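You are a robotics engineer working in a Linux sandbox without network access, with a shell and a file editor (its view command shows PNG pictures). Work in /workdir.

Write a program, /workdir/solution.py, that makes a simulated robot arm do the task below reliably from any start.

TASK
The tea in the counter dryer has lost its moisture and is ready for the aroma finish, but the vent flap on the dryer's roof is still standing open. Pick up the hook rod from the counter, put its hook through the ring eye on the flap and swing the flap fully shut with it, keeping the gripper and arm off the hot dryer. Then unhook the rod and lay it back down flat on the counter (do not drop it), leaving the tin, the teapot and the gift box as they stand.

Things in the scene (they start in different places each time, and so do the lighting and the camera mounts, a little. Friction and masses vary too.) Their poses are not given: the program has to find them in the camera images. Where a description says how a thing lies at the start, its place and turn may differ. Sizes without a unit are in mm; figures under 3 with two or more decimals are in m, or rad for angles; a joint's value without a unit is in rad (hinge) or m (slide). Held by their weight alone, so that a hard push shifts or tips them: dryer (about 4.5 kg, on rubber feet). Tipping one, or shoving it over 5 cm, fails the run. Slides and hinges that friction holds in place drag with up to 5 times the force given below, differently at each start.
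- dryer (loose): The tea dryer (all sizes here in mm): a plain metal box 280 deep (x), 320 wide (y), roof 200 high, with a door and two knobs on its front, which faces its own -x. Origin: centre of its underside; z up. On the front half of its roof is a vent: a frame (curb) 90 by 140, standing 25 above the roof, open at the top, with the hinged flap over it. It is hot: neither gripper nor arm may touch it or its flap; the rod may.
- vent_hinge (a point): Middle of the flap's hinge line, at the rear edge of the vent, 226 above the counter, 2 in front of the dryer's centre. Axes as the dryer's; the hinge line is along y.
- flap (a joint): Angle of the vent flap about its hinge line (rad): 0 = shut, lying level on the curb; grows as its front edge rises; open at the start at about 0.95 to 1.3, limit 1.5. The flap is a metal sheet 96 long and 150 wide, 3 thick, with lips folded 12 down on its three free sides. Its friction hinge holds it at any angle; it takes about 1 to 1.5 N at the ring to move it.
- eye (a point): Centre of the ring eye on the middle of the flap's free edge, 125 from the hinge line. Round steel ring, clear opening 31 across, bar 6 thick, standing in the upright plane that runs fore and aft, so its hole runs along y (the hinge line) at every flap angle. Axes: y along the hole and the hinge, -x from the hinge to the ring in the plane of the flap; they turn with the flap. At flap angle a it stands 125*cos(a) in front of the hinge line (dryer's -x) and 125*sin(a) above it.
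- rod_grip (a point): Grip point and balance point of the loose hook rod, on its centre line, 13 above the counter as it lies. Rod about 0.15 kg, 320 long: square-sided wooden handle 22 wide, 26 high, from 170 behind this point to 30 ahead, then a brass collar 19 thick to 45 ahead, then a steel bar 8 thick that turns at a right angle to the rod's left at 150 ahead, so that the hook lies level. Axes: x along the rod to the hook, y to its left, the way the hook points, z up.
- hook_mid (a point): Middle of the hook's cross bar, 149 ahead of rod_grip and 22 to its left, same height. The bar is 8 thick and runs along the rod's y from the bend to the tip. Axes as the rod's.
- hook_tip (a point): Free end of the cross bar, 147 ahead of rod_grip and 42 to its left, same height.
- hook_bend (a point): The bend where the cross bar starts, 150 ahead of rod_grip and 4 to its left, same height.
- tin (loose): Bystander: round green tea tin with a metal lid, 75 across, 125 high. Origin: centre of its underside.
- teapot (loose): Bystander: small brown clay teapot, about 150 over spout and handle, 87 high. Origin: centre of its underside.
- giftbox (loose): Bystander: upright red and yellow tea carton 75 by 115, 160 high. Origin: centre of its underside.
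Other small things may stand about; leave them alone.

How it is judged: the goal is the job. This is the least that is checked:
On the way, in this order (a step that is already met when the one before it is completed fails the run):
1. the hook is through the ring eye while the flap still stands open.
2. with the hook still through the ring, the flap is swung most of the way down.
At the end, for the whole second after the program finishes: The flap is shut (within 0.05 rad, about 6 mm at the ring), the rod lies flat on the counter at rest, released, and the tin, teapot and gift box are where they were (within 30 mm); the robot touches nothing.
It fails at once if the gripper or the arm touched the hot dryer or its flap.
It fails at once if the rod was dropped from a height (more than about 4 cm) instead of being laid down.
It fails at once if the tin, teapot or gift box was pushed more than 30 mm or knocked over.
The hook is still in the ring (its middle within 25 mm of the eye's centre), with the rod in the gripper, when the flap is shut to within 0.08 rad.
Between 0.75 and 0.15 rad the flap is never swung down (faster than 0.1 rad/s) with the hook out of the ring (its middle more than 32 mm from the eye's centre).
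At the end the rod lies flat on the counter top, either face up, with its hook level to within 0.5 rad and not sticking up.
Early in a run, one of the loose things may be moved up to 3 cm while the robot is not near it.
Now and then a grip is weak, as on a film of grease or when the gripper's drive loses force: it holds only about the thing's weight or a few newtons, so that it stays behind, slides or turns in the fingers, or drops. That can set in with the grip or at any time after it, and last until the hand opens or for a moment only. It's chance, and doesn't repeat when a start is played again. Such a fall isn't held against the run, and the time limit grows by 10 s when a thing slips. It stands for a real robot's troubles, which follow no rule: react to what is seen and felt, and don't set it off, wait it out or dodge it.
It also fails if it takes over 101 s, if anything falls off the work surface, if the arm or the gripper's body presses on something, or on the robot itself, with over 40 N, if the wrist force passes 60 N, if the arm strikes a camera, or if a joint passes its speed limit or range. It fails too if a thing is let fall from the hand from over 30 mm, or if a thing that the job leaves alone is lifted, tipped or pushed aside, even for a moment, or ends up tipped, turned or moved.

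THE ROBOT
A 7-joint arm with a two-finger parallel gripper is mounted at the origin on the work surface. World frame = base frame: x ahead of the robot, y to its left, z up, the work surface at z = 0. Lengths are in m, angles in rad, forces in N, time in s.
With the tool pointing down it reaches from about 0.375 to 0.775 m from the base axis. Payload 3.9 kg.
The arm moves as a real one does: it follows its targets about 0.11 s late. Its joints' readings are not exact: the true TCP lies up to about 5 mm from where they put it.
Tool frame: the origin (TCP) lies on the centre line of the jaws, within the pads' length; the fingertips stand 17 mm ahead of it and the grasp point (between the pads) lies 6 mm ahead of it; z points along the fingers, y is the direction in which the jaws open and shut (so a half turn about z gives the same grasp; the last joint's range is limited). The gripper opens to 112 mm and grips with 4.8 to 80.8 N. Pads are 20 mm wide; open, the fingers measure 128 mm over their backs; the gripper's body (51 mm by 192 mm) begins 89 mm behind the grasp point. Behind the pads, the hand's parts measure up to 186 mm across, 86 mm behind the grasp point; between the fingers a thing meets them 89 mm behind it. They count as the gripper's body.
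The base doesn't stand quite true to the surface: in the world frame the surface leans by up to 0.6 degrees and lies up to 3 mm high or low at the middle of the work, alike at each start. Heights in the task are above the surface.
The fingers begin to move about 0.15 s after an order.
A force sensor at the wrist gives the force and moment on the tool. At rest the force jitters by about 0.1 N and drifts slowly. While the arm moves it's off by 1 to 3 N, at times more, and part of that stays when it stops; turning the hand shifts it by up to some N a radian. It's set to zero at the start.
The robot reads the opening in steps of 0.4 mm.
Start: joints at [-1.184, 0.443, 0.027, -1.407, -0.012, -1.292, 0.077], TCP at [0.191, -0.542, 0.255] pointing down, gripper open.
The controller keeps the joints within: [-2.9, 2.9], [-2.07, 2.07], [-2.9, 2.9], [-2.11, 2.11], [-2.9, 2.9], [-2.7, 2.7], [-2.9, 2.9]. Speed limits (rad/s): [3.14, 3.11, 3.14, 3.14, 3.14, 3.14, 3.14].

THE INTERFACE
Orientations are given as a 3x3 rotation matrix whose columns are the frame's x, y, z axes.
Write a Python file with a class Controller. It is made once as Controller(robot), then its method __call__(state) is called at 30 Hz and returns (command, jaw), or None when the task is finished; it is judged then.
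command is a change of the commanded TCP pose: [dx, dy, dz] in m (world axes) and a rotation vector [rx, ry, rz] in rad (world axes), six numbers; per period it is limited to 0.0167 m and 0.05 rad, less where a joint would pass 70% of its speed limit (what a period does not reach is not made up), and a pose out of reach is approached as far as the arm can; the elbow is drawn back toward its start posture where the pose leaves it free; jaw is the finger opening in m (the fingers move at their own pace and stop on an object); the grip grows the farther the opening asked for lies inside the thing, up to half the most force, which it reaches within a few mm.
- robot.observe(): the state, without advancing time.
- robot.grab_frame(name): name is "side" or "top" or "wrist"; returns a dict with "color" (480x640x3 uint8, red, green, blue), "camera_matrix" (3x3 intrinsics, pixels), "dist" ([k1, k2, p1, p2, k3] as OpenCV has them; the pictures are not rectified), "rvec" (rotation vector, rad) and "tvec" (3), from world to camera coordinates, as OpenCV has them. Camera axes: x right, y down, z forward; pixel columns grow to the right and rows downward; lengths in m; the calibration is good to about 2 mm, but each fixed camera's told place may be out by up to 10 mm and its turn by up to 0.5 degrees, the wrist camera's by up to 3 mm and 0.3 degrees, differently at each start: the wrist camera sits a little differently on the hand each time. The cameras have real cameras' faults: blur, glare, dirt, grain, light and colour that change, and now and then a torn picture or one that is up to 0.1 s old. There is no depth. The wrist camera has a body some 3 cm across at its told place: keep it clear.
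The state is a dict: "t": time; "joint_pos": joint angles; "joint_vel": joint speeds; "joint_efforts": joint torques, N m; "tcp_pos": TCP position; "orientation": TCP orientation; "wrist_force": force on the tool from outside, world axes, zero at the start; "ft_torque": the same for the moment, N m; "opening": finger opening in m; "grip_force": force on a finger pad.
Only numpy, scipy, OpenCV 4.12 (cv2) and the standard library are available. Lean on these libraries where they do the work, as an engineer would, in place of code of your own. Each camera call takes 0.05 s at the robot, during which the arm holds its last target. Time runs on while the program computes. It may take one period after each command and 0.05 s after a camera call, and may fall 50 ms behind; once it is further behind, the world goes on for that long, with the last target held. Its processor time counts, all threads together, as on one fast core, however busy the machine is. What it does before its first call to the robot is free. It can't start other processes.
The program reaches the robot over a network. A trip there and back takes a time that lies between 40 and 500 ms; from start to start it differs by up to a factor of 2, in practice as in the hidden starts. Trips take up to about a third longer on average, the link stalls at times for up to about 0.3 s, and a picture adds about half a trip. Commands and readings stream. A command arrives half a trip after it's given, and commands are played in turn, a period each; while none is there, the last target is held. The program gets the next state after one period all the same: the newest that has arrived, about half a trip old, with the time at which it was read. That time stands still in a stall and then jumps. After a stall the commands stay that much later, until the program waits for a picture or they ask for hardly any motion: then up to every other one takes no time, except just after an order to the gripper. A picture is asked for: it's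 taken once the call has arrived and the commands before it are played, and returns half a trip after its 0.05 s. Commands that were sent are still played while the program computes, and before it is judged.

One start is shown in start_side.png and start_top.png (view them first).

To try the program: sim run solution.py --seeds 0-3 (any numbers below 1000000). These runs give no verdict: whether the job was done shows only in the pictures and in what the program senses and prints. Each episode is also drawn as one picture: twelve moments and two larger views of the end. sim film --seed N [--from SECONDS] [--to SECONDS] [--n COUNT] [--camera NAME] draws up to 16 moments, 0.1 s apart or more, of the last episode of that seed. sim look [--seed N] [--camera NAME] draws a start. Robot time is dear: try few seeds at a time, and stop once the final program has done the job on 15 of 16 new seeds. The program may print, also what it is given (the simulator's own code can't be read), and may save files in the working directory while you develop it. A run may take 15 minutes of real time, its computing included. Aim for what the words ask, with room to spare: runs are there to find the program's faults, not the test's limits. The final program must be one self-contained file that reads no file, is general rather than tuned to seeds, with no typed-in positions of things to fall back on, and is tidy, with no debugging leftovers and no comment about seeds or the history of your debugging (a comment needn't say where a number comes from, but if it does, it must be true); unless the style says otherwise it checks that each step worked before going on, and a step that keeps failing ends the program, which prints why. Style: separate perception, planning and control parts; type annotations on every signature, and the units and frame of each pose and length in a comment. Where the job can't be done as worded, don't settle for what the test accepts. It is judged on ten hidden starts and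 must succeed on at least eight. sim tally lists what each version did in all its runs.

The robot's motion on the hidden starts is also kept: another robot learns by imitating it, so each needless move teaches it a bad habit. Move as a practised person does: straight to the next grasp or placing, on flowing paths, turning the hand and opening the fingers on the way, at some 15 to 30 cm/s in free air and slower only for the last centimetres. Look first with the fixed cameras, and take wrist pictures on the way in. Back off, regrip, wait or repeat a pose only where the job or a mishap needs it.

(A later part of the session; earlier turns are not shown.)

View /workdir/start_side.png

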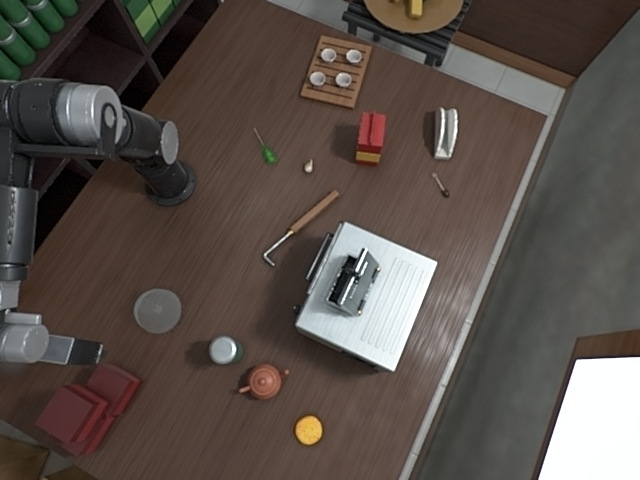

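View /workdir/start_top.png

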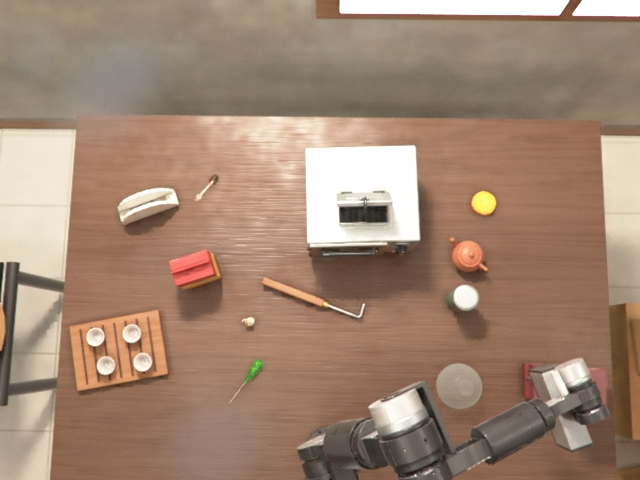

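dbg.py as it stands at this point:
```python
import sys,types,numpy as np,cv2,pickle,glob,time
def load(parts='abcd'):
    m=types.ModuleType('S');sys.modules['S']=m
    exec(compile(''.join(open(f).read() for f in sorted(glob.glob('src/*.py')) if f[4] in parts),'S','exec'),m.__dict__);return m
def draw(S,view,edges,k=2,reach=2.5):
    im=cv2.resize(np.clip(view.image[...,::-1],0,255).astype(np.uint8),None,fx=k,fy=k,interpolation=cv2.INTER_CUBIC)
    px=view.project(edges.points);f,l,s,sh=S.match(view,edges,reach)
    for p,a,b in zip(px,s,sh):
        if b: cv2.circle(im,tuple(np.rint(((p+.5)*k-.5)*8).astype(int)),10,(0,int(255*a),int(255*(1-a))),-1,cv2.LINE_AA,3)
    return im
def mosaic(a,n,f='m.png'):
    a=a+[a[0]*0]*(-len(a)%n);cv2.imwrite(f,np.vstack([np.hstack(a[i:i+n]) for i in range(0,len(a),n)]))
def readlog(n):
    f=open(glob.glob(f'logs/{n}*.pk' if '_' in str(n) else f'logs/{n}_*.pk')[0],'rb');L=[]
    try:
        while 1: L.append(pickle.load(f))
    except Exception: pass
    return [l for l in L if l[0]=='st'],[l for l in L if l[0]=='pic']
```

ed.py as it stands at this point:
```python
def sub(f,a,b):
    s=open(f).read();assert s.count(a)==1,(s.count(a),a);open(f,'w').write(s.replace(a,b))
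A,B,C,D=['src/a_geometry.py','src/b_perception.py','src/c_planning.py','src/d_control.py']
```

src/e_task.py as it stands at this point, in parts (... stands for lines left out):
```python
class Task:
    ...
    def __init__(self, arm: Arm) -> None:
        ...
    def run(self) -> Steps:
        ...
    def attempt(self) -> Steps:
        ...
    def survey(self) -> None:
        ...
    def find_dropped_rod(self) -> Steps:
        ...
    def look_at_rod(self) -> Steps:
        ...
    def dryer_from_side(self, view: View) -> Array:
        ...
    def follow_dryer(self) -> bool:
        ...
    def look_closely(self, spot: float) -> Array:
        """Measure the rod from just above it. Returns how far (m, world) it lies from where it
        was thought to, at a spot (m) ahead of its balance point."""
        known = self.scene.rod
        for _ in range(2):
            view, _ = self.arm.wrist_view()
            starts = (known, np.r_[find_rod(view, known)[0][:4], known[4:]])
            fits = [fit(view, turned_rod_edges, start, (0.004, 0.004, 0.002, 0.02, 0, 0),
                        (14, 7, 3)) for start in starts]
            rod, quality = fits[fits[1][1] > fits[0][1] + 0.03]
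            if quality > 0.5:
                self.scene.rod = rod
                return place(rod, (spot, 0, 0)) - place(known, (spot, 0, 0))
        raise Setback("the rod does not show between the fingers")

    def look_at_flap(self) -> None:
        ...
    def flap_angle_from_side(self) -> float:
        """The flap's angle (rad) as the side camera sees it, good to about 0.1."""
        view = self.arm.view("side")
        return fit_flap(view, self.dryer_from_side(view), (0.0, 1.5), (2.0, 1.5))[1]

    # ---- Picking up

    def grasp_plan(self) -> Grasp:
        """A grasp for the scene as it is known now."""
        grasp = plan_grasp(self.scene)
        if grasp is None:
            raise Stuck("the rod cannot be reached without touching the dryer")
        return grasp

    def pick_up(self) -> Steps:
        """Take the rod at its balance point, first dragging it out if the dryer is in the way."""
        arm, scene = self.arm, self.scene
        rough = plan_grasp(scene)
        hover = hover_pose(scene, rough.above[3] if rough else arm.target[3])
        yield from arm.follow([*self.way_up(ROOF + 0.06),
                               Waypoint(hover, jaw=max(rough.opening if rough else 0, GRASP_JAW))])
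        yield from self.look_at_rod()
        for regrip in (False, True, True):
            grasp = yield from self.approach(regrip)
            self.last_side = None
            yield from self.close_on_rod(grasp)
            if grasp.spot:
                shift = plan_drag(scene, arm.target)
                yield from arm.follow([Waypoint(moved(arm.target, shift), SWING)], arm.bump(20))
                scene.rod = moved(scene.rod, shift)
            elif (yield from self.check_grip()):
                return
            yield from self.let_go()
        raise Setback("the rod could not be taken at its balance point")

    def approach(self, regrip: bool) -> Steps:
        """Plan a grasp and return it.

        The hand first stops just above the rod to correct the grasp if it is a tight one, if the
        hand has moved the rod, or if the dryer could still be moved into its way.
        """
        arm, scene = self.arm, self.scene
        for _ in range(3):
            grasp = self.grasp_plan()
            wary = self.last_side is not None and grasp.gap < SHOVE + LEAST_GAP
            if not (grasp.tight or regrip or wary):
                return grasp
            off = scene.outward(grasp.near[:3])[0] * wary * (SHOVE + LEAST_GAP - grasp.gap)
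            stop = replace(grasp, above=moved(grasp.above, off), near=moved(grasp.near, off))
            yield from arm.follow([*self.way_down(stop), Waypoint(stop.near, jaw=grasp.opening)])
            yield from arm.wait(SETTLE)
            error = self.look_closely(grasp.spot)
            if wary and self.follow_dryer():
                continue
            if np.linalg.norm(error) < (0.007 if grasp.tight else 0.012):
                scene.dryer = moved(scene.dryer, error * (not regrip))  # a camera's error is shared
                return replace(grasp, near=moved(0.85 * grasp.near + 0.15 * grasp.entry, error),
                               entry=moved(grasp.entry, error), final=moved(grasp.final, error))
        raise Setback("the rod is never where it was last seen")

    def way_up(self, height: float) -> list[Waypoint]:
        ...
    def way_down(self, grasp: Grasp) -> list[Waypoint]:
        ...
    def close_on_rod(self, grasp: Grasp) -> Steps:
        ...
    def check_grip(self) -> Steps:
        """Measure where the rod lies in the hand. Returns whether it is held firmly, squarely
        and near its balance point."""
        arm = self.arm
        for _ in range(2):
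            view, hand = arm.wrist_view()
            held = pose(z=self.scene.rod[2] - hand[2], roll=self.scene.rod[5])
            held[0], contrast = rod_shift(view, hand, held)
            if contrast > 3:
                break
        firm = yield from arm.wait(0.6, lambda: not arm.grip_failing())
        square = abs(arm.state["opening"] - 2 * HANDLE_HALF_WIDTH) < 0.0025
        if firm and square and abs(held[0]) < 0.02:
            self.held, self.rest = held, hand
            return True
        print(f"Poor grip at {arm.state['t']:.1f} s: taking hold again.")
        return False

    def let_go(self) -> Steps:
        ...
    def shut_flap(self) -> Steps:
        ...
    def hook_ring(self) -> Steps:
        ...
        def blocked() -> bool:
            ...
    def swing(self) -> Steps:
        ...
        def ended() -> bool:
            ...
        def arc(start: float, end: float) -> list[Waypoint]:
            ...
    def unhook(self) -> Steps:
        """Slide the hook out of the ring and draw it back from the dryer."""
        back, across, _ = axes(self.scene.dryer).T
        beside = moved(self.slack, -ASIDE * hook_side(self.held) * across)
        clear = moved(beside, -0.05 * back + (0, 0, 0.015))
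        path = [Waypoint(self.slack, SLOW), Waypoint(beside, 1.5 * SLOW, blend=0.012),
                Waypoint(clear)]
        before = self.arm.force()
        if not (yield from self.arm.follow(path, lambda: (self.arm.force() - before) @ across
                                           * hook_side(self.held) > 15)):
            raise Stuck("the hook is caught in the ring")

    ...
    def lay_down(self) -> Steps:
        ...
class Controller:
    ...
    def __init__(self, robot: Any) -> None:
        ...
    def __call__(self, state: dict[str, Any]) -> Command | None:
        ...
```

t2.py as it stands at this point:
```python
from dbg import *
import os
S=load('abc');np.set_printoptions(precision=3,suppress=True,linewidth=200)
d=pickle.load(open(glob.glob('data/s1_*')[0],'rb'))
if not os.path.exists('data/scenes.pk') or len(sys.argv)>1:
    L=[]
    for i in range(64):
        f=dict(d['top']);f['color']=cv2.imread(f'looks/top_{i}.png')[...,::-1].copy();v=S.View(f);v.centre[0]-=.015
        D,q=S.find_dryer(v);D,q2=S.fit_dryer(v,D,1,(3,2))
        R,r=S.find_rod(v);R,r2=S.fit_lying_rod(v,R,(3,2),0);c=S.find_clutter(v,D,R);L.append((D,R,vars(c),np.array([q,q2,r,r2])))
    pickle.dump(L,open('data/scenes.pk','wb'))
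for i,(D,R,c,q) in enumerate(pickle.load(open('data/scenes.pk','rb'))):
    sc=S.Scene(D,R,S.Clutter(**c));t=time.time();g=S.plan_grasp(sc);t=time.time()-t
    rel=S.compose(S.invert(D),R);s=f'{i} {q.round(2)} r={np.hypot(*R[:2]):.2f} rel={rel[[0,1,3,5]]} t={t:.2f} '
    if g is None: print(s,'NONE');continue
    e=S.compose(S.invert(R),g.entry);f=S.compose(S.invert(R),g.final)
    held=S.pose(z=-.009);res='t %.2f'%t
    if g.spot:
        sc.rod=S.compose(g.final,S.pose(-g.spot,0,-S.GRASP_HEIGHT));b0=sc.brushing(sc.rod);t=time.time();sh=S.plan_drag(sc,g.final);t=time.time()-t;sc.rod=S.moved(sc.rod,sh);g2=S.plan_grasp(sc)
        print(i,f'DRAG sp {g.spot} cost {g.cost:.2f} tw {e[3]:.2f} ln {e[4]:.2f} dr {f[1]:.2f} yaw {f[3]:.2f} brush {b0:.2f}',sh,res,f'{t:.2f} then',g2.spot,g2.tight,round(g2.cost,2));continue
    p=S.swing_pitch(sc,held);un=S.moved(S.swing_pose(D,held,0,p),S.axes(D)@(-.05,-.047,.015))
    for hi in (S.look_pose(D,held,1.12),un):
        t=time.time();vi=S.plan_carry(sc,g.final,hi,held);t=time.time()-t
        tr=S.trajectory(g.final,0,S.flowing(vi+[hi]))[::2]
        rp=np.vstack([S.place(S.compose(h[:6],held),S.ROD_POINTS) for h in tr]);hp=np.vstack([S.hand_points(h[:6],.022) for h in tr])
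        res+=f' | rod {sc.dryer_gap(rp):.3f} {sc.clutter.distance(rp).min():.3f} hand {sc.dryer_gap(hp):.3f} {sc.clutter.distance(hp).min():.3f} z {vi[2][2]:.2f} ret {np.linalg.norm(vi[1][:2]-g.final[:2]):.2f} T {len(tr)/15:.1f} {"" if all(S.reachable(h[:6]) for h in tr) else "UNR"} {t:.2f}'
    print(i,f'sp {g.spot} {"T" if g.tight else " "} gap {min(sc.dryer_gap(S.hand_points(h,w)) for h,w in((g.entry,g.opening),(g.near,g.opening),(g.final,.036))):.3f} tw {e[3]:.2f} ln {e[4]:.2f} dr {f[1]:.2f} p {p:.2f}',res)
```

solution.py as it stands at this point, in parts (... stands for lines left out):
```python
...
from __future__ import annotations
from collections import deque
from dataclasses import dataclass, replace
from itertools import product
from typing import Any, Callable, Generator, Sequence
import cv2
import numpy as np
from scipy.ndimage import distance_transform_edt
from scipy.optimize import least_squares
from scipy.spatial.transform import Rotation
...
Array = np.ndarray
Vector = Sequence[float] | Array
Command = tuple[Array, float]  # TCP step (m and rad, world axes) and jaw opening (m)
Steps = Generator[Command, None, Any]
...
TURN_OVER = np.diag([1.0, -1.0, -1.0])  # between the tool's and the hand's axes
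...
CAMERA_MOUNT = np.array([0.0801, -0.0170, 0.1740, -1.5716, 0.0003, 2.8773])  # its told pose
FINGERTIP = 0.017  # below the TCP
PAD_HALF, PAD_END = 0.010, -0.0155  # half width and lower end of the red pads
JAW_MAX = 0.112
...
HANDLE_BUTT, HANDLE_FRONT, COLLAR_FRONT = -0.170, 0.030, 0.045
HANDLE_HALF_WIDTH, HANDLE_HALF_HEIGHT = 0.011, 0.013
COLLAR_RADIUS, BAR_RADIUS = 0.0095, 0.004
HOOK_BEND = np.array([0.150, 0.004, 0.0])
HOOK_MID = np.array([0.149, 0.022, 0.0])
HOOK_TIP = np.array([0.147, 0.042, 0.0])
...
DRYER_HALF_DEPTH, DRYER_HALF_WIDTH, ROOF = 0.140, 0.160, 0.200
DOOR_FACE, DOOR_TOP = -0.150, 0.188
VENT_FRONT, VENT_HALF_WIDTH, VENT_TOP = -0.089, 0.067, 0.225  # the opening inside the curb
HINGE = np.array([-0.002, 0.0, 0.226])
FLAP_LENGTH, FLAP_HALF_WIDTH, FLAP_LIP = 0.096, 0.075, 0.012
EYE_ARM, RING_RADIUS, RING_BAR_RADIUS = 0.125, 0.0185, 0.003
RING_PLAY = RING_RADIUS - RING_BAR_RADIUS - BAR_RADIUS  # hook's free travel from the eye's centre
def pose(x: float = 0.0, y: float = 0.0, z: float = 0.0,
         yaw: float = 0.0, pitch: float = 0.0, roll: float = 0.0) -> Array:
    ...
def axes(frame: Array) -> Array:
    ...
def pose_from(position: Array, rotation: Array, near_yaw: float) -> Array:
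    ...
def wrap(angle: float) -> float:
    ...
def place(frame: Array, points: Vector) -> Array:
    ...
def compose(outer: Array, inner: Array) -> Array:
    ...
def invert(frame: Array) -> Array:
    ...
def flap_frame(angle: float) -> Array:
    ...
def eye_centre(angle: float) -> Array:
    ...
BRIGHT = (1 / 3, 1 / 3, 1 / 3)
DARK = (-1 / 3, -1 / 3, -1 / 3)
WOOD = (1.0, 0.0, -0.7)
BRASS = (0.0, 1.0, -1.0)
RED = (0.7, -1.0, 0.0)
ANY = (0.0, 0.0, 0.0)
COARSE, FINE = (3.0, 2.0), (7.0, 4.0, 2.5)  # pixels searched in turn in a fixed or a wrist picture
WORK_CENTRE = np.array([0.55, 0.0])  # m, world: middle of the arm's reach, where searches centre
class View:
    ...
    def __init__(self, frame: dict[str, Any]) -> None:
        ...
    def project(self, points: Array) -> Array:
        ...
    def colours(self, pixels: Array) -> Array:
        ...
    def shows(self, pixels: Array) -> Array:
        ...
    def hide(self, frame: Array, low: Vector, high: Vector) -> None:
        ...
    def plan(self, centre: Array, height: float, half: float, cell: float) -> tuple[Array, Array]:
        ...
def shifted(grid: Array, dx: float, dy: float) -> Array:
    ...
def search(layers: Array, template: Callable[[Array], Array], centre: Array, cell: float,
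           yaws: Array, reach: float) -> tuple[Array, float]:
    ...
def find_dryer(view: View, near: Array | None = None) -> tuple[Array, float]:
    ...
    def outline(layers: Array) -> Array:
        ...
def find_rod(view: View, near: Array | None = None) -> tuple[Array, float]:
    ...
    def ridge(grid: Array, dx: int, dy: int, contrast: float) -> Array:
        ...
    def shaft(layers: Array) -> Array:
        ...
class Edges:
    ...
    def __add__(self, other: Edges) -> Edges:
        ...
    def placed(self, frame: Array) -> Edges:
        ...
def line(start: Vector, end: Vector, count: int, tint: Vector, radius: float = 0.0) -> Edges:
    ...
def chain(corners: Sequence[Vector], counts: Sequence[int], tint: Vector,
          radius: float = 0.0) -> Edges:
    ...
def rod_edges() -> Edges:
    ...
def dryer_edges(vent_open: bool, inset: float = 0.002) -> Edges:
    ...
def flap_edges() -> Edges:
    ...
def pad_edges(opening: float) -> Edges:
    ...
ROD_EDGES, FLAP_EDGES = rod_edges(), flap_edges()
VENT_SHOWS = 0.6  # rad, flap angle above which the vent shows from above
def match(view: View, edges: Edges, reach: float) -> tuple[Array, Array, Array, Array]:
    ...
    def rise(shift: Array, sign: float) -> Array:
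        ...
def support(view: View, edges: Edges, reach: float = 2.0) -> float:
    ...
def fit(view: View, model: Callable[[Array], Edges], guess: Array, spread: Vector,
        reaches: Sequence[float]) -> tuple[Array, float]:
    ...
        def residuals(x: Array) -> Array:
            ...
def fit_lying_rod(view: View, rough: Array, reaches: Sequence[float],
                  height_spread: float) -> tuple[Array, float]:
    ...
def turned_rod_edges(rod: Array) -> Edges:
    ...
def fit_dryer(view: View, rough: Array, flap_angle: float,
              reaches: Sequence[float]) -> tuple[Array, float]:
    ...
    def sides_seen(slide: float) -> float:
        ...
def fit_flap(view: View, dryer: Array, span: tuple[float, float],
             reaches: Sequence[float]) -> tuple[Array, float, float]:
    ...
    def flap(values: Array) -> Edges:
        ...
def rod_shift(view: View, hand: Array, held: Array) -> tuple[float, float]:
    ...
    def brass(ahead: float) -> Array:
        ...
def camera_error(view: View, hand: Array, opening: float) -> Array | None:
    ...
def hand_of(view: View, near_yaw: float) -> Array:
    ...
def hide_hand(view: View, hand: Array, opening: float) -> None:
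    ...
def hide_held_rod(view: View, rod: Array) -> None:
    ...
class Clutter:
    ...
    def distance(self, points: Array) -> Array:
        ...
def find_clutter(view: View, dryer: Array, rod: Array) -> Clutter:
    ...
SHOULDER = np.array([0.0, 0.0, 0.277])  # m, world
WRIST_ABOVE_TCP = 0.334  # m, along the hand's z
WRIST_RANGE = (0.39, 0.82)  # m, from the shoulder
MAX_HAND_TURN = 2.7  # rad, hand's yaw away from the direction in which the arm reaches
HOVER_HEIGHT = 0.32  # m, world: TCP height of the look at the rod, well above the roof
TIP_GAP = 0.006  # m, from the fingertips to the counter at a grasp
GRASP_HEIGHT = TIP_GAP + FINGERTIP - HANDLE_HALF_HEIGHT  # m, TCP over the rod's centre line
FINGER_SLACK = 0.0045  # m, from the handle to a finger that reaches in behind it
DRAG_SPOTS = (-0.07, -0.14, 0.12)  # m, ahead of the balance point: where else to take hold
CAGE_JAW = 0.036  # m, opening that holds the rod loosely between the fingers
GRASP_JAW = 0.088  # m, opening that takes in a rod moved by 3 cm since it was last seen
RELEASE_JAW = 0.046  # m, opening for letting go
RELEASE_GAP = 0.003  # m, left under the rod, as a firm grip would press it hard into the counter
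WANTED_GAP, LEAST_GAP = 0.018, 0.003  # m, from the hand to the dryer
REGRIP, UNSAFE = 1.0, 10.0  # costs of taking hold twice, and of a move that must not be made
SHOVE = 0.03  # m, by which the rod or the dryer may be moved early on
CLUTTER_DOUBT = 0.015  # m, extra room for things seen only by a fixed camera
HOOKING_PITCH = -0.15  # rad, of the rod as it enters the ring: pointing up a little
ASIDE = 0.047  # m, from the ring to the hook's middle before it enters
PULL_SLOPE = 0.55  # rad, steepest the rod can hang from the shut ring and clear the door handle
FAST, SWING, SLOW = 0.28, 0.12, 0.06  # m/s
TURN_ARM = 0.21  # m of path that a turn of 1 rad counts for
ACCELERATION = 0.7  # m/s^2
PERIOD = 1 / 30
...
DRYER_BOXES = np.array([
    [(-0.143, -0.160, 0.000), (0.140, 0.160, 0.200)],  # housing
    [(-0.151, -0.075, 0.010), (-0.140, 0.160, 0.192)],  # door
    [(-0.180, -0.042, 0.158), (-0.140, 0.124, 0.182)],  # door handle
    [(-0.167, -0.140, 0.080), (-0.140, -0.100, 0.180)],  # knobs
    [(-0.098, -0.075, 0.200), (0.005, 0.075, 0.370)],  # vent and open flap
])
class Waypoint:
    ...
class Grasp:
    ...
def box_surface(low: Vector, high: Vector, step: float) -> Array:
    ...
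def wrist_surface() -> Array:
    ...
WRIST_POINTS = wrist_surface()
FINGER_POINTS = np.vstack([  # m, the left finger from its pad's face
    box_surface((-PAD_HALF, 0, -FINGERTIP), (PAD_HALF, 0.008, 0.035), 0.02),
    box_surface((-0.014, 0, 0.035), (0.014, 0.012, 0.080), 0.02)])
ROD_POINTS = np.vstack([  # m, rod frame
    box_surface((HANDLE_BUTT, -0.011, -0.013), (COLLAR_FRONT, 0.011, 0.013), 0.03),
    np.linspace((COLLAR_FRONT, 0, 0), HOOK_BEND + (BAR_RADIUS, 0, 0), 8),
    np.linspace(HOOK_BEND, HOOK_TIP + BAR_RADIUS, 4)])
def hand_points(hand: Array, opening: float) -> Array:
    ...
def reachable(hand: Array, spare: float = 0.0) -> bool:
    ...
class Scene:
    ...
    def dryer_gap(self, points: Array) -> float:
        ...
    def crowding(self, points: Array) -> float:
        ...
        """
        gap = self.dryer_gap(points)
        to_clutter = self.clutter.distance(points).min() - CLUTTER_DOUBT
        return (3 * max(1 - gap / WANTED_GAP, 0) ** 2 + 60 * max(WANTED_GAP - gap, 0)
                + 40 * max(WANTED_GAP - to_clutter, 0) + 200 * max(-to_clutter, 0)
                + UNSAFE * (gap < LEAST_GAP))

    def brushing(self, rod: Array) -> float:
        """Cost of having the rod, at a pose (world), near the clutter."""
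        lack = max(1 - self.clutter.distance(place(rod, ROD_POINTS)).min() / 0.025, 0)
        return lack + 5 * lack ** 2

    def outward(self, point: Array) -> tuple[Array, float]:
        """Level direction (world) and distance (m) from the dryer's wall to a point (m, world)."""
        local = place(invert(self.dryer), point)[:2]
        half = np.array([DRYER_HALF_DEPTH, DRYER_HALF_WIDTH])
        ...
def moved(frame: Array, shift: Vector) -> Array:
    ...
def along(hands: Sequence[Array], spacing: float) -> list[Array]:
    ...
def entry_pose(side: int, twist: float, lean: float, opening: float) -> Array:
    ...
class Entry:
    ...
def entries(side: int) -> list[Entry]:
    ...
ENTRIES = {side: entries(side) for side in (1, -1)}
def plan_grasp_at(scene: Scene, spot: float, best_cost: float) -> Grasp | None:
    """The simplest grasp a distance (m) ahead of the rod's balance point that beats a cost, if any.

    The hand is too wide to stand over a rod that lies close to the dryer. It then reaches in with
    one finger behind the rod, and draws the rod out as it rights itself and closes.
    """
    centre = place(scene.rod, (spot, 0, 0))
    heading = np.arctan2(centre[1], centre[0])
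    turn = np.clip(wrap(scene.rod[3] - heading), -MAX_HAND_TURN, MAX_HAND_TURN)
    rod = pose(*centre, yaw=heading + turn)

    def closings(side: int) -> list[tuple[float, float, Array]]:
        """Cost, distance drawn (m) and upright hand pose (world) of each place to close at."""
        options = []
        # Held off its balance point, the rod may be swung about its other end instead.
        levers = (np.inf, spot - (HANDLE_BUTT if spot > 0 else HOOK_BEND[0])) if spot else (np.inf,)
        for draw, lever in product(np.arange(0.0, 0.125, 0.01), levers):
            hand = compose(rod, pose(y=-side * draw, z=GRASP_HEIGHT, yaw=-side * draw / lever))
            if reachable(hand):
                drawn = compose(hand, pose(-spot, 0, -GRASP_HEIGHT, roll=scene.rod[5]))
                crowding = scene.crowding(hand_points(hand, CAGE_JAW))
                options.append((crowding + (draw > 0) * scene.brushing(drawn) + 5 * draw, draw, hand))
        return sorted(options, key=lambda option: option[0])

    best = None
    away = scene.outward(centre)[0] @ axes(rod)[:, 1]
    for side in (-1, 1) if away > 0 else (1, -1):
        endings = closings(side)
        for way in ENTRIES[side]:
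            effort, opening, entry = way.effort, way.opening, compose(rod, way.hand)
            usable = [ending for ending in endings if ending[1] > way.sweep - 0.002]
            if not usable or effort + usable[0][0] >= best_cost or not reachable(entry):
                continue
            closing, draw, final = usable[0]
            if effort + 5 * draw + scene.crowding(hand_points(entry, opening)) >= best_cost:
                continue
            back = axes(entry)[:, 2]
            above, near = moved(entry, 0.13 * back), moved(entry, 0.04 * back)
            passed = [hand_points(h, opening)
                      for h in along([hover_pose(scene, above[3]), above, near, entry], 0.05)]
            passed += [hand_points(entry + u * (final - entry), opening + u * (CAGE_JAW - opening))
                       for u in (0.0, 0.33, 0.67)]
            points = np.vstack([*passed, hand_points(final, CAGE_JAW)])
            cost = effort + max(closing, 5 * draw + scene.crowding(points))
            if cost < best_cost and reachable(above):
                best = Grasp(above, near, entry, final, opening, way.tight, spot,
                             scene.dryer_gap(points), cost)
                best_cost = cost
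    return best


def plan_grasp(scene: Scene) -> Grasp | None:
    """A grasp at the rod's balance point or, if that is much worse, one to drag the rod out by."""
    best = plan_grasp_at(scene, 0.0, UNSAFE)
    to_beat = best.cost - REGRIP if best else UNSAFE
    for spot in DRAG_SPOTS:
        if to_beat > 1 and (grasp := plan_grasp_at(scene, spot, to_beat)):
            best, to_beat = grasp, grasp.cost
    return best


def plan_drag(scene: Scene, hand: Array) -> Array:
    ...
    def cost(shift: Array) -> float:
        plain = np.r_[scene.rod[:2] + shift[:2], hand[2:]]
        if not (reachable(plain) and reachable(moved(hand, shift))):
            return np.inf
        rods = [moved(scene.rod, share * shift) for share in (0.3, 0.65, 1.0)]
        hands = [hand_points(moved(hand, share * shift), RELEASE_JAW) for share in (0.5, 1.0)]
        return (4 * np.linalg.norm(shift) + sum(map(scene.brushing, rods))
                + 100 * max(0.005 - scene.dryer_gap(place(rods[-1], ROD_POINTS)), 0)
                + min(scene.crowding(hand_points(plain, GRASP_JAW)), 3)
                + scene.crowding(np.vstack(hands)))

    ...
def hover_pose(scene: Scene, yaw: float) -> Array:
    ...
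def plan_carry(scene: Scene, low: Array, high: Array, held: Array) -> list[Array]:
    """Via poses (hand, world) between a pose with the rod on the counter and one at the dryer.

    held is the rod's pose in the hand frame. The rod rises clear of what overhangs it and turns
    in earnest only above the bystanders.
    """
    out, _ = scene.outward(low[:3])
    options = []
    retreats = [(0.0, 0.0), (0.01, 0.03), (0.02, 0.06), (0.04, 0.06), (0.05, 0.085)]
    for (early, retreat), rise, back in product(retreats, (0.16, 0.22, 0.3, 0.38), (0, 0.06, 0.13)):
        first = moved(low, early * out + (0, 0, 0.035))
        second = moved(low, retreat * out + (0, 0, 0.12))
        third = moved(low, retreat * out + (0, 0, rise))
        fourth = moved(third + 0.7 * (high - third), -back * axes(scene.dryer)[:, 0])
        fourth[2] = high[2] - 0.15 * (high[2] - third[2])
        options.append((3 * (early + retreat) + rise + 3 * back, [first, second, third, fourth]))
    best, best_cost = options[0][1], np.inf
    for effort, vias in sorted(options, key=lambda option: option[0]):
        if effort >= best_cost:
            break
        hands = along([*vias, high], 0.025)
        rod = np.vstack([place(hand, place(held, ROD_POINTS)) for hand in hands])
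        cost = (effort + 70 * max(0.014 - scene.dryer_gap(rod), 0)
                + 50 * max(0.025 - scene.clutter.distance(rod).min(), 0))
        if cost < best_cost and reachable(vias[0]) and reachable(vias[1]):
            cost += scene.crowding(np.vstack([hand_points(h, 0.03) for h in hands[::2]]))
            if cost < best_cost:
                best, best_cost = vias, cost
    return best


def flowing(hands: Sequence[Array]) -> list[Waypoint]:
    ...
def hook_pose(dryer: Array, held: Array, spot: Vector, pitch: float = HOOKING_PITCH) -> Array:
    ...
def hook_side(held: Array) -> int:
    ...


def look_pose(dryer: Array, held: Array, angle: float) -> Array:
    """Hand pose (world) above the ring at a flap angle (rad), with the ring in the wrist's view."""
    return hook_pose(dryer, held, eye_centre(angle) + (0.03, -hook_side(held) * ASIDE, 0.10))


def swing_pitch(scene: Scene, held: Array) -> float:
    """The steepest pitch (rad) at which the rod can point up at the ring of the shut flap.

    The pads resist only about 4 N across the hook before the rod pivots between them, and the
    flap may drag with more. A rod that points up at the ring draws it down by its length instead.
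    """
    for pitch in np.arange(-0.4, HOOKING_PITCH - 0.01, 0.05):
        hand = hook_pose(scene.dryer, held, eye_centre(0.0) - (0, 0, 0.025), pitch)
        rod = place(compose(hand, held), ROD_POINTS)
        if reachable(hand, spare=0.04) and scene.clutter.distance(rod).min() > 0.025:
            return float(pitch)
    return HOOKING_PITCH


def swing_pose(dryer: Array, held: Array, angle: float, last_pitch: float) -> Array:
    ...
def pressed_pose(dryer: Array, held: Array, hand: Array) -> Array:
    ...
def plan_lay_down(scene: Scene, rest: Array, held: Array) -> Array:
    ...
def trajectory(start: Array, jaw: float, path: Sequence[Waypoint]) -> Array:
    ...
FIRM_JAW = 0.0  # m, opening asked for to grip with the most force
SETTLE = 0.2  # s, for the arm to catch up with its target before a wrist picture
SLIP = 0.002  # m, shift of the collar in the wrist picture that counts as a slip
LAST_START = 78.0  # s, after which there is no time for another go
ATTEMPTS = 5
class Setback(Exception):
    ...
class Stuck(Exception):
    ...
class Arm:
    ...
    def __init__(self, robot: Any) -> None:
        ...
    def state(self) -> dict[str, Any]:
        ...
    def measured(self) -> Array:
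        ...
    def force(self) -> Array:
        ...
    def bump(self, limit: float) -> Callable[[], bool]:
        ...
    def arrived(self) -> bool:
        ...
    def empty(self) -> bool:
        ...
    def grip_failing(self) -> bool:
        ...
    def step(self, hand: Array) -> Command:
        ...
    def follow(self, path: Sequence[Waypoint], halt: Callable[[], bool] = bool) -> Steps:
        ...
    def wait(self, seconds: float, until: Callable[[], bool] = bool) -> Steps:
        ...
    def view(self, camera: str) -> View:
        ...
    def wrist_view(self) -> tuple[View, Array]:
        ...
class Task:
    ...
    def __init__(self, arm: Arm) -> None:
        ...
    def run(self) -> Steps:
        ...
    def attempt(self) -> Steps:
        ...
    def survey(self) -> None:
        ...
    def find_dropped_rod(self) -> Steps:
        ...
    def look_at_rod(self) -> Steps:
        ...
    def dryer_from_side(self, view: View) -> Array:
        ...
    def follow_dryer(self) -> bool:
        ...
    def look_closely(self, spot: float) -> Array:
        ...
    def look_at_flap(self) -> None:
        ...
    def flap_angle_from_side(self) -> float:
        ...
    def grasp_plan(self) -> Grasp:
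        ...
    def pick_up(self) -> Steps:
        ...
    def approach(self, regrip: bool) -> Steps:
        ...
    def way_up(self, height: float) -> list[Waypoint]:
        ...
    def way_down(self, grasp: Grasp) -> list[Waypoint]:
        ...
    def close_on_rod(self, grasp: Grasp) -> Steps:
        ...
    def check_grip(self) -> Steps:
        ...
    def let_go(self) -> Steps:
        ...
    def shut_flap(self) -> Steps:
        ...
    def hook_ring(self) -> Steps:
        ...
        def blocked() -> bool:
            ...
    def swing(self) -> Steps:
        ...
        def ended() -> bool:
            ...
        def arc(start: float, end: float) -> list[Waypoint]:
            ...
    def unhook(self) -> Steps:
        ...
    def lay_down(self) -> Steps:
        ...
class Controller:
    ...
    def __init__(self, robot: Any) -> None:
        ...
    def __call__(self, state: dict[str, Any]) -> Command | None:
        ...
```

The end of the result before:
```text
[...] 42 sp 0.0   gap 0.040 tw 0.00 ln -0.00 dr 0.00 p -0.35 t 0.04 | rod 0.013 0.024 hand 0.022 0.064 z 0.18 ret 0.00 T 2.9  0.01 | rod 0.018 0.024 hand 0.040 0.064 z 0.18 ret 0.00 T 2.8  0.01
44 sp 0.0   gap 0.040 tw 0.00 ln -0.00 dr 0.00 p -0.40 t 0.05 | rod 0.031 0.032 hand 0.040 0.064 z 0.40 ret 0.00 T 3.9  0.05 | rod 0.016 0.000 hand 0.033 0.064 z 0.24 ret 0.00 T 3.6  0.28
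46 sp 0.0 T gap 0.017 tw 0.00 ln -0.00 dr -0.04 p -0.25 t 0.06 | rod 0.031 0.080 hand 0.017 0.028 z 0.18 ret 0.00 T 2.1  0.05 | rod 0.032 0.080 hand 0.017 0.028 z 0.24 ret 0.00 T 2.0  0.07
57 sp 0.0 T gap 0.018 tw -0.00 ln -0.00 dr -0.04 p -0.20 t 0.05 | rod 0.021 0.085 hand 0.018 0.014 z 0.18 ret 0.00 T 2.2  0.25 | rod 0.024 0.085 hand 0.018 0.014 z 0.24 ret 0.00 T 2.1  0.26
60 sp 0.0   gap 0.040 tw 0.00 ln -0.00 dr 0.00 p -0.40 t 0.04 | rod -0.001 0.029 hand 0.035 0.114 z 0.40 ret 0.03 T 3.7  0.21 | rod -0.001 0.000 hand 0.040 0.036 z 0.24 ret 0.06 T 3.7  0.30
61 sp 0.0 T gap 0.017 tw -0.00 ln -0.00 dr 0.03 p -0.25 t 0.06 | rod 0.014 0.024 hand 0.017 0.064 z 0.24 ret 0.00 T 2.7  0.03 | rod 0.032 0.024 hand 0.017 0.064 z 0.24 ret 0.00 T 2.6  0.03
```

```bash
cd /workdir && cat > t10.py <<'E'
from dbg import *
S=load('abc');np.set_printoptions(precision=3,suppress=True,linewidth=200)
d=pickle.load(open(glob.glob('data/s1_*')[0],'rb'));L=pickle.load(open('data/scenes.pk','rb'));o=[]
for i in map(int,sys.argv[1:]):
    D,R,c,q=L[i];sc=S.Scene(D,R,S.Clutter(**c));f=dict(d['top']);f['color']=cv2.imread(f'looks/top_{i}.png')[...,::-1].copy();v=S.View(f);v.centre[0]-=.015
    im=v.plan(S.WORK_CENTRE,0,.32,.001)[0][...,::-1].astype(np.uint8).copy();px=lambda p:tuple(np.rint((p[:2]-S.WORK_CENTRE)*1000+320).astype(int))
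    for m,col in((c['to_any'],(0,255,255)),(c['to_tall'],(0,0,255))):
        for y,x in zip(*np.nonzero(m==0)): cv2.circle(im,px(S.WORK_CENTRE+(np.array([x,y])-125)*.004),1,col,-1)
    g=S.plan_grasp(sc);held=S.pose(z=-.009)
    def rod(r,col): P=S.place(r,[(-.17,0,0),S.HOOK_BEND,S.HOOK_TIP]);cv2.polylines(im,[np.array([px(p) for p in P])],False,col,1)
    if g.spot:
        sc.rod=S.compose(g.final,S.pose(-g.spot,0,-S.GRASP_HEIGHT));rod(sc.rod,(0,255,0));rod(S.moved(sc.rod,S.plan_drag(sc,g.final)),(255,0,0))
    else:
        p=S.swing_pitch(sc,held);un=S.moved(S.swing_pose(D,held,0,p),S.axes(D)@(-.05,-.047,.015));vi=S.plan_carry(sc,g.final,un,held)
        for h in S.trajectory(g.final,0,S.flowing(vi+[un]))[::4]:
            r=S.compose(h[:6],held);dd=sc.clutter.distance(S.place(r,S.ROD_POINTS)).min();rod(r,(0,255,0) if dd>.02 else (255,0,255))
            if dd<.02: print(i,h[:6],dd)
        print(i,np.array(vi),un)
    for b in S.DRYER_BOXES: cv2.polylines(im,[np.array([px(p) for p in S.place(D,[(b[i,0],b[j,1],0) for i,j in((0,0),(0,1),(1,1),(1,0))])])],True,(255,128,0))
    o.append(im)
mosaic(o,3)
E
python3 t10.py 21 44 60 57 29 42
```

View /workdir/m.png

```text
44 [ 0.392 -0.251  0.193  0.155 -0.375  0.   ] 0.016
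44 [ 0.395 -0.268  0.192  0.24  -0.391  0.   ] 0.0
44 [ 0.397 -0.276  0.191  0.282 -0.399  0.   ] 0.0
44 [[ 0.517  0.188  0.058 -1.851  0.     0.   ]
 [ 0.517  0.188  0.143 -1.851  0.     0.   ]
 [ 0.517  0.188  0.243 -1.851  0.     0.   ]
 [ 0.375 -0.154  0.199 -0.354 -0.28   0.   ]] [ 0.397 -0.277  0.191  0.288 -0.4    0.   ]
60 [ 0.605  0.182  0.114 -1.395  0.     0.   ] 0.01697056274847714
60 [ 0.602  0.192  0.149 -1.395  0.     0.   ] 0.00894427190999916
60 [ 0.601  0.196  0.186 -1.395  0.     0.   ] 0.005656854249492381
60 [ 0.37  -0.214  0.198 -0.134 -0.305  0.   ] 0.00894427190999916
60 [ 0.381 -0.241  0.196 -0.027 -0.33   0.   ] 0.0
60 [ 0.396 -0.266  0.194  0.079 -0.356  0.   ] 0.01697056274847714
60 [[ 0.612  0.158  0.058 -1.395  0.     0.   ]
 [ 0.601  0.196  0.143 -1.395  0.     0.   ]
 [ 0.601  0.196  0.243 -1.395  0.     0.   ]
 [ 0.35  -0.191  0.199 -0.235 -0.28   0.   ]] [ 0.422 -0.31   0.191  0.261 -0.4    0.   ]
57 [[ 0.538 -0.242  0.058 -0.022  0.     0.   ]
 [ 0.538 -0.242  0.143 -0.022  0.     0.   ]
 [ 0.538 -0.242  0.243 -0.022  0.     0.   ]
 [ 0.429 -0.085  0.224 -0.075 -0.14   0.   ]] [ 0.382 -0.018  0.22  -0.098 -0.2    0.   ]
29 [ 0.497 -0.239  0.023 -1.545  0.     0.   ] 0.012649110640673518
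29 [ 0.493 -0.244  0.029 -1.545  0.     0.   ] 0.012649110640673518
29 [[ 0.473 -0.271  0.058 -1.545  0.     0.   ]
 [ 0.461 -0.287  0.143 -1.545  0.     0.   ]
 [ 0.461 -0.287  0.183 -1.545  0.     0.   ]
 [ 0.406 -0.119  0.215 -0.556 -0.14   0.   ]] [ 0.383 -0.048  0.22  -0.132 -0.2    0.   ]
42 [[ 0.543  0.221  0.058  1.478  0.     0.   ]
 [ 0.543  0.221  0.143  1.478  0.     0.   ]
 [ 0.543  0.221  0.183  1.478  0.     0.   ]
 [ 0.481 -0.028  0.196  0.496 -0.245  0.   ]] [ 0.455 -0.135  0.198  0.075 -0.35   0.   ]
```

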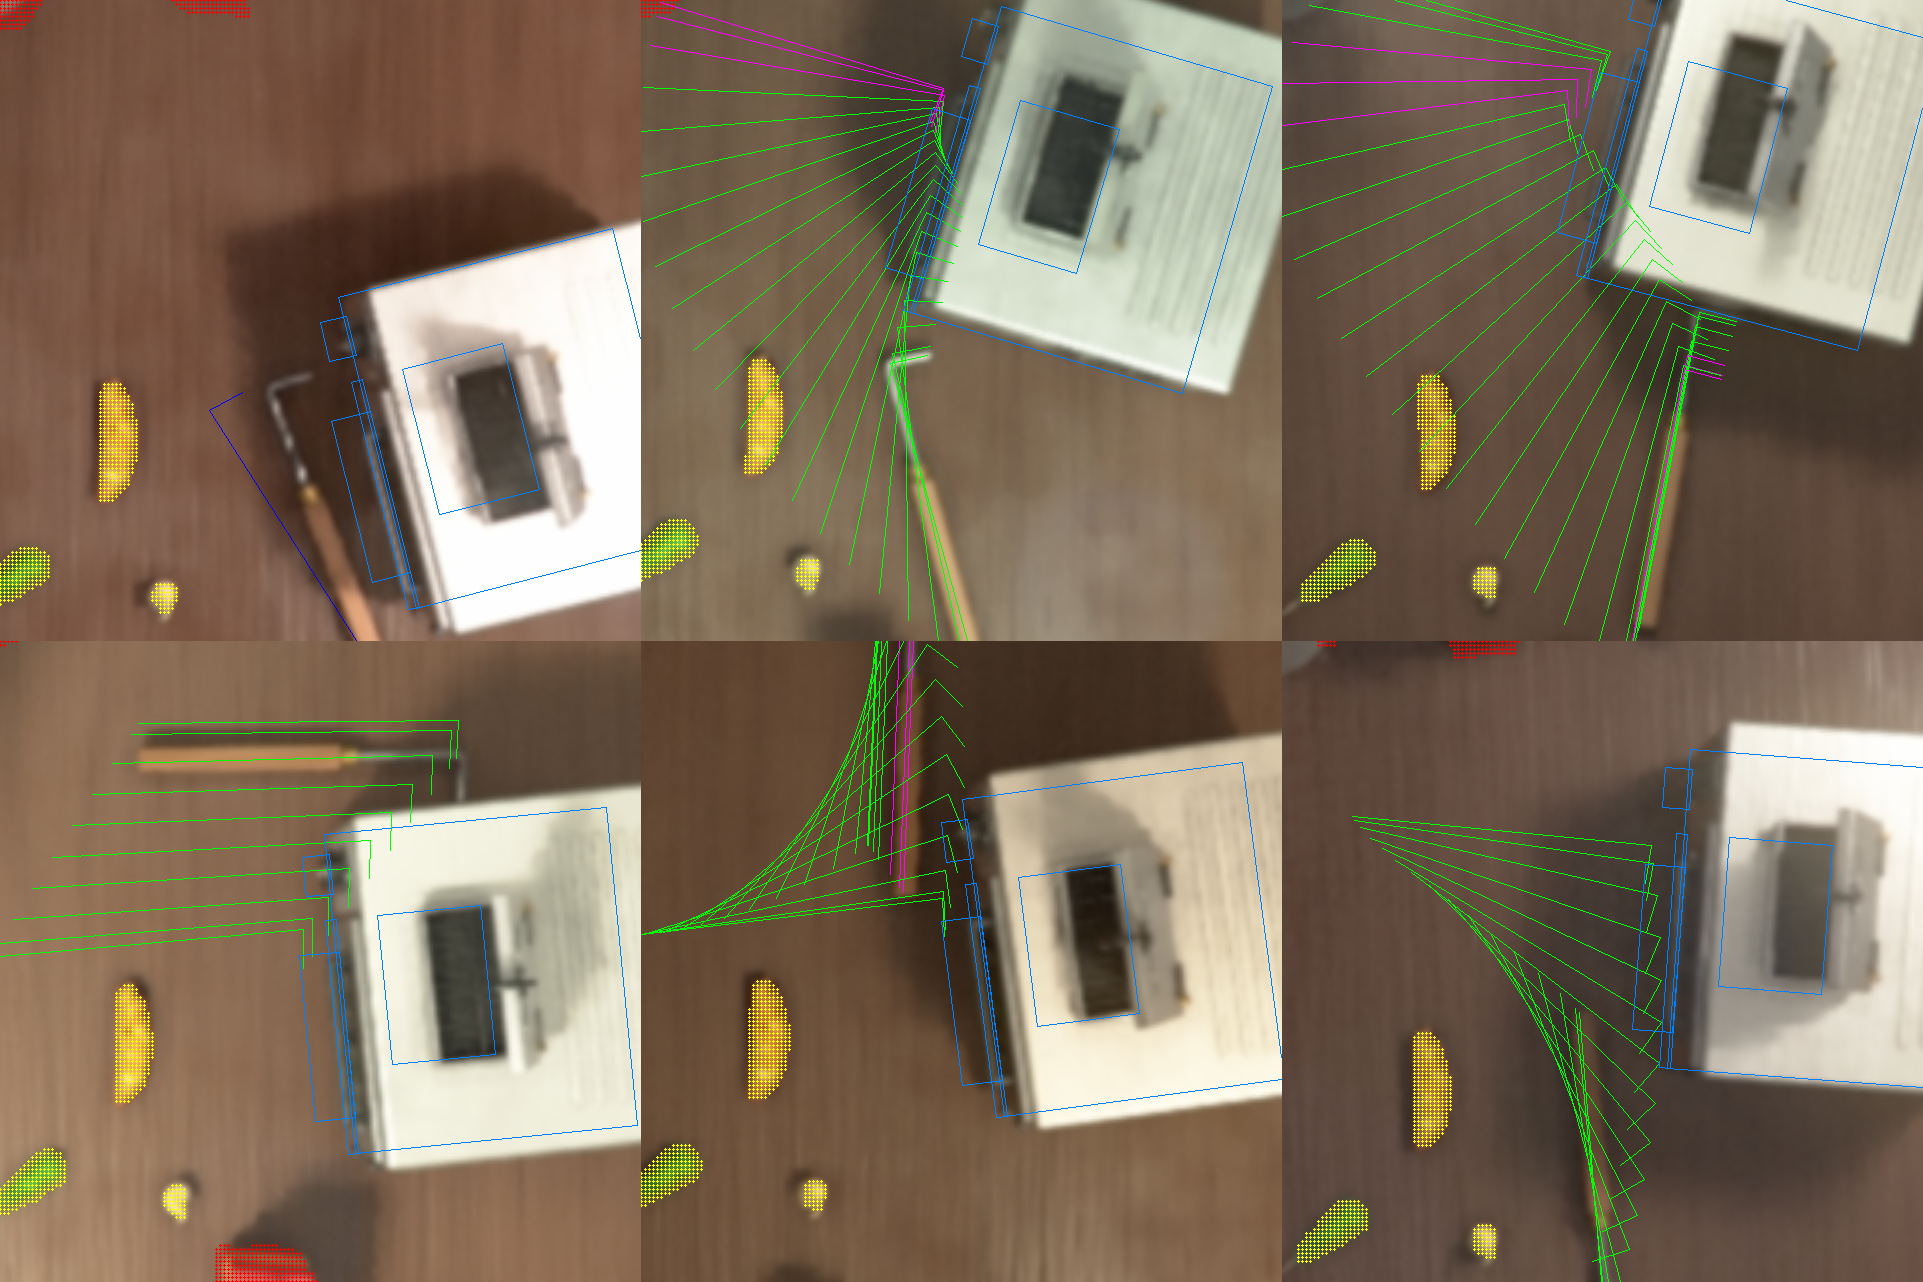

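```bash
cd /workdir && python3 - <<'E'
from ed import *
T='src/e_task.py'
sub(C,'''    def brushing(self, rod: Array) -> float:
        """Cost of having the rod, at a pose (world), near the clutter."""
        lack = max(1 - self.clutter.distance(place(rod, ROD_POINTS)).min() / 0.025, 0)
''','''    def brushing(self, rods: Sequence[Array]) -> float:
        """Cost of passing the rod through poses (world) near the clutter."""
        points = np.vstack([place(rod, ROD_POINTS) for rod in rods])
        lack = max(1 - self.clutter.distance(points).min() / 0.025, 0)
''')
sub(C,"options.append((crowding + (draw > 0) * scene.brushing(drawn) + 5 * draw, draw, hand))","""brushing = max(brushing, scene.brushing([drawn])) if draw else 0.0
                options.append((crowding + brushing + 5 * draw, draw, hand))""")
sub(C,"for draw, lever in product(np.arange(0.0, 0.125, 0.01), levers):","for lever, draw in product(levers, np.arange(0.0, 0.125, 0.01)):")
sub(C,"        options = []\n        # Held off","        options, brushing = [], 0.0\n        # Held off")
sub(C,"sum(map(scene.brushing, rods))","scene.brushing(rods)")
sub(C,"retreats = [(0.0, 0.0), (0.01, 0.03), (0.02, 0.06), (0.04, 0.06), (0.05, 0.085)]","retreats = [(0.0, 0.0), (0.01, 0.03), (0.02, 0.02), (0.02, 0.06), (0.04, 0.06), (0.05, 0.085)]")
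sub(C,'''        rod = np.vstack([place(hand, place(held, ROD_POINTS)) for hand in hands])
        cost = (effort + 70 * max(0.014 - scene.dryer_gap(rod), 0)
                + 50 * max(0.025 - scene.clutter.distance(rod).min(), 0))
''','''        rod = np.vstack([place(hand, in_hand) for hand in hands])
        cost = effort + 70 * max(0.014 - scene.dryer_gap(rod), 0) + scene.brushing(rod)
''')
sub(C,"    best, best_cost = options[0][1], np.inf\n","    best, best_cost, in_hand = options[0][1], np.inf, place(held, ROD_POINTS)\n")
sub(C,'''    def brushing(self, rods: Sequence[Array]) -> float:
        """Cost of passing the rod through poses (world) near the clutter."""
        points = np.vstack([place(rod, ROD_POINTS) for rod in rods])
''','''    def brushing(self, points: Array) -> float:
        """Cost of bringing these points (m, world) of the rod near the clutter."""
''')
sub(C,"scene.brushing([drawn])","scene.brushing(drawn)")
sub(C,"drawn = compose(hand, pose(-spot, 0, -GRASP_HEIGHT, roll=scene.rod[5]))","drawn = place(compose(hand, held), ROD_POINTS)")
sub(C,"    rod = pose(*centre, yaw=heading + turn)\n","    rod = pose(*centre, yaw=heading + turn)\n    held = pose(-spot, 0, -GRASP_HEIGHT, roll=scene.rod[5])\n")
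sub(C,"rods = [moved(scene.rod, share * shift) for share in (0.3, 0.65, 1.0)]","rods = [lying + share * shift for share in (0.25, 0.5, 0.75, 1.0)]")
sub(C,"scene.brushing(rods)\n","scene.brushing(np.vstack(rods))\n")
sub(C,"scene.dryer_gap(place(rods[-1], ROD_POINTS))","scene.dryer_gap(rods[-1])")
sub(C,'''balance point."""

    def cost(shift''','''balance point."""
    lying = place(scene.rod, ROD_POINTS)

    def cost(shift''')
sub(C,'''        rod = place(compose(hand, held), ROD_POINTS)
        if reachable(hand, spare=0.04) and scene.clutter.distance(rod).min() > 0.025:
''','''        hands = (hand, *way_out(scene.dryer, held, hand))
        rod = np.vstack([place(compose(h, held), ROD_POINTS) for h in hands])
        if reachable(hand, spare=0.04) and scene.brushing(rod) == 0:
''')
sub(C,'''def swing_pitch(''','''def way_out(dryer: Array, held: Array, hand: Array) -> tuple[Array, Array]:
    """From a hand pose (world) with the hook in the ring: those beside the ring and clear of it."""
    back, across, _ = axes(dryer).T
    beside = moved(hand, -ASIDE * hook_side(held) * across)
    return beside, moved(beside, -0.05 * back + (0, 0, 0.015))


def swing_pitch(''')
sub(T,'''        back, across, _ = axes(self.scene.dryer).T
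        beside = moved(self.slack, -ASIDE * hook_side(self.held) * across)
        clear = moved(beside, -0.05 * back + (0, 0, 0.015))
''','''        across = hook_side(self.held) * axes(self.scene.dryer)[:, 1]
        beside, clear = way_out(self.scene.dryer, self.held, self.slack)
''')
sub(T,'''lambda: (self.arm.force() - before) @ across
                                           * hook_side(self.held) > 15)):''','''lambda: (self.arm.force() - before) @ across > 15)):''')
sub(C,'''def plan_grasp(scene: Scene) -> Grasp | None:
    """A grasp at the rod's balance point or, if that is much worse, one to drag the rod out by."""
    best = plan_grasp_at(scene, 0.0, UNSAFE)
    to_beat = best.cost - REGRIP if best else UNSAFE
''','''def plan_grasp(scene: Scene, regrips: int = 0) -> Grasp | None:
    """A grasp at the rod's balance point or, if that is much worse, one to drag the rod out by.

    The more regrips have gone before, the worse it must be.
    """
    best = plan_grasp_at(scene, 0.0, UNSAFE)
    to_beat = best.cost - REGRIP * (1 + regrips) if best else UNSAFE
''')
s=open(T).read()
s=s.replace("def grasp_plan(self) ->","def grasp_plan(self, regrips: int) ->").replace("grasp = plan_grasp(self.scene)","grasp = plan_grasp(self.scene, regrips)").replace("for regrip in (False, True, True):\n            grasp = yield from self.approach(regrip)","for regrips in range(3):\n            grasp = yield from self.approach(regrips)").replace("def approach(self, regrip: bool)","def approach(self, regrips: int)").replace("self.grasp_plan()","self.grasp_plan(regrips)").replace("or regrip or","or regrips or").replace("(not regrip))","(not regrips))")
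open(T,'w').write(s)
s=open('t2.py').read().replace("sc.brushing(sc.rod)","sc.brushing(S.place(sc.rod,S.ROD_POINTS))").replace("g2=S.plan_grasp(sc)","g2=S.plan_grasp(sc,1)");open('t2.py','w').write(s)
E
cat > t2s.sh <<'F'
python3 t2.py > t2.txt; grep -E 'DRAG|NONE' t2.txt; python3 - <<'E'
import re
for l in open('t2.txt'):
    m=re.findall(r'rod (\S+) (\S+) hand (\S+) (\S+)',l)
    if m and (min(float(x[1]) for x in m)<.024 or min(float(x[3]) for x in m)<.03): print(l,end='')
E
F
sh t2s.sh; grep -o ' p -[0-9.]*' t2.txt | sort | uniq -c
```

```text
0 DRAG sp 0.12 cost 0.41 tw 0.00 ln -0.00 dr -0.03 yaw 0.00 brush 0.00 [-0.039 -0.021  0.   ] t 0.26 0.13 then 0.0 False 0.19
9 DRAG sp -0.07 cost 0.72 tw 0.21 ln -0.00 dr 0.04 yaw -0.18 brush 0.00 [-0.037 -0.026  0.   ] t 0.22 0.13 then 0.0 False 0.0
14 DRAG sp -0.07 cost 2.55 tw -0.63 ln -0.55 dr 0.06 yaw -0.27 brush 0.00 [-0.048 -0.029  0.   ] t 0.40 0.14 then 0.0 False 0.0
21 DRAG sp 0.12 cost 0.99 tw -0.21 ln 0.20 dr -0.06 yaw -0.21 brush 0.00 [ 0. -0.  0.] t 0.27 0.13 then 0.12 False 0.04
24 DRAG sp 0.12 cost 1.17 tw -0.21 ln 0.55 dr -0.07 yaw -0.24 brush 0.00 [-0.051 -0.025  0.   ] t 0.34 0.14 then 0.0 False 0.0
35 DRAG sp -0.07 cost 0.61 tw 0.00 ln -0.00 dr -0.04 yaw 0.00 brush 0.00 [-0.02  -0.003  0.   ] t 0.19 0.11 then 0.0 False 0.02
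39 DRAG sp -0.14 cost 2.47 tw 0.42 ln -0.55 dr -0.07 yaw 0.24 brush 0.00 [-0.072 -0.106  0.   ] t 0.34 0.15 then 0.0 False 0.0
41 DRAG sp -0.07 cost 0.75 tw 0.00 ln -0.00 dr 0.04 yaw -0.18 brush 0.00 [-0.018 -0.041  0.   ] t 0.14 0.13 then 0.0 False 0.0
51 DRAG sp -0.14 cost 0.41 tw 0.00 ln -0.00 dr -0.03 yaw 0.00 brush 0.00 [-0.048  0.09   0.   ] t 0.20 0.10 then 0.0 False 0.0
54 DRAG sp -0.07 cost 1.86 tw -0.84 ln -0.55 dr 0.07 yaw -0.32 brush 0.00 [-0.055 -0.015  0.   ] t 0.39 0.14 then 0.0 False 0.0
56 DRAG sp -0.07 cost 0.34 tw 0.00 ln -0.00 dr 0.02 yaw 0.00 brush 0.00 [-0.053  0.02   0.   ] t 0.14 0.13 then 0.0 False 0.0
29 sp 0.0   gap 0.040 tw -0.00 ln -0.00 dr 0.00 p -0.20 t 0.04 | rod 0.040 0.011 hand 0.040 0.065 z 0.18 ret 0.06 T 2.7  0.04 | rod 0.030 0.011 hand 0.040 0.065 z 0.18 ret 0.06 T 2.6  0.04
44 sp 0.0   gap 0.040 tw 0.00 ln -0.00 dr 0.00 p -0.15 t 0.03 | rod 0.031 0.032 hand 0.040 0.064 z 0.40 ret 0.00 T 3.9  0.03 | rod 0.018 0.020 hand 0.040 0.064 z 0.40 ret 0.00 T 4.1  0.07
46 sp 0.0 T gap 0.017 tw 0.00 ln -0.00 dr -0.04 p -0.25 t 0.04 | rod 0.031 0.080 hand 0.017 0.028 z 0.18 ret 0.00 T 2.1  0.04 | rod 0.032 0.080 hand 0.017 0.028 z 0.24 ret 0.00 T 2.0  0.06
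57 sp 0.0 T gap 0.018 tw -0.00 ln -0.00 dr -0.04 p -0.20 t 0.04 | rod 0.021 0.085 hand 0.018 0.014 z 0.18 ret 0.00 T 2.2  0.19 | rod 0.024 0.085 hand 0.018 0.014 z 0.24 ret 0.00 T 2.1  0.19
      1  p -0.15
      3  p -0.20
      8  p -0.25
      9  p -0.30
     18  p -0.35
     14  p -0.40
```

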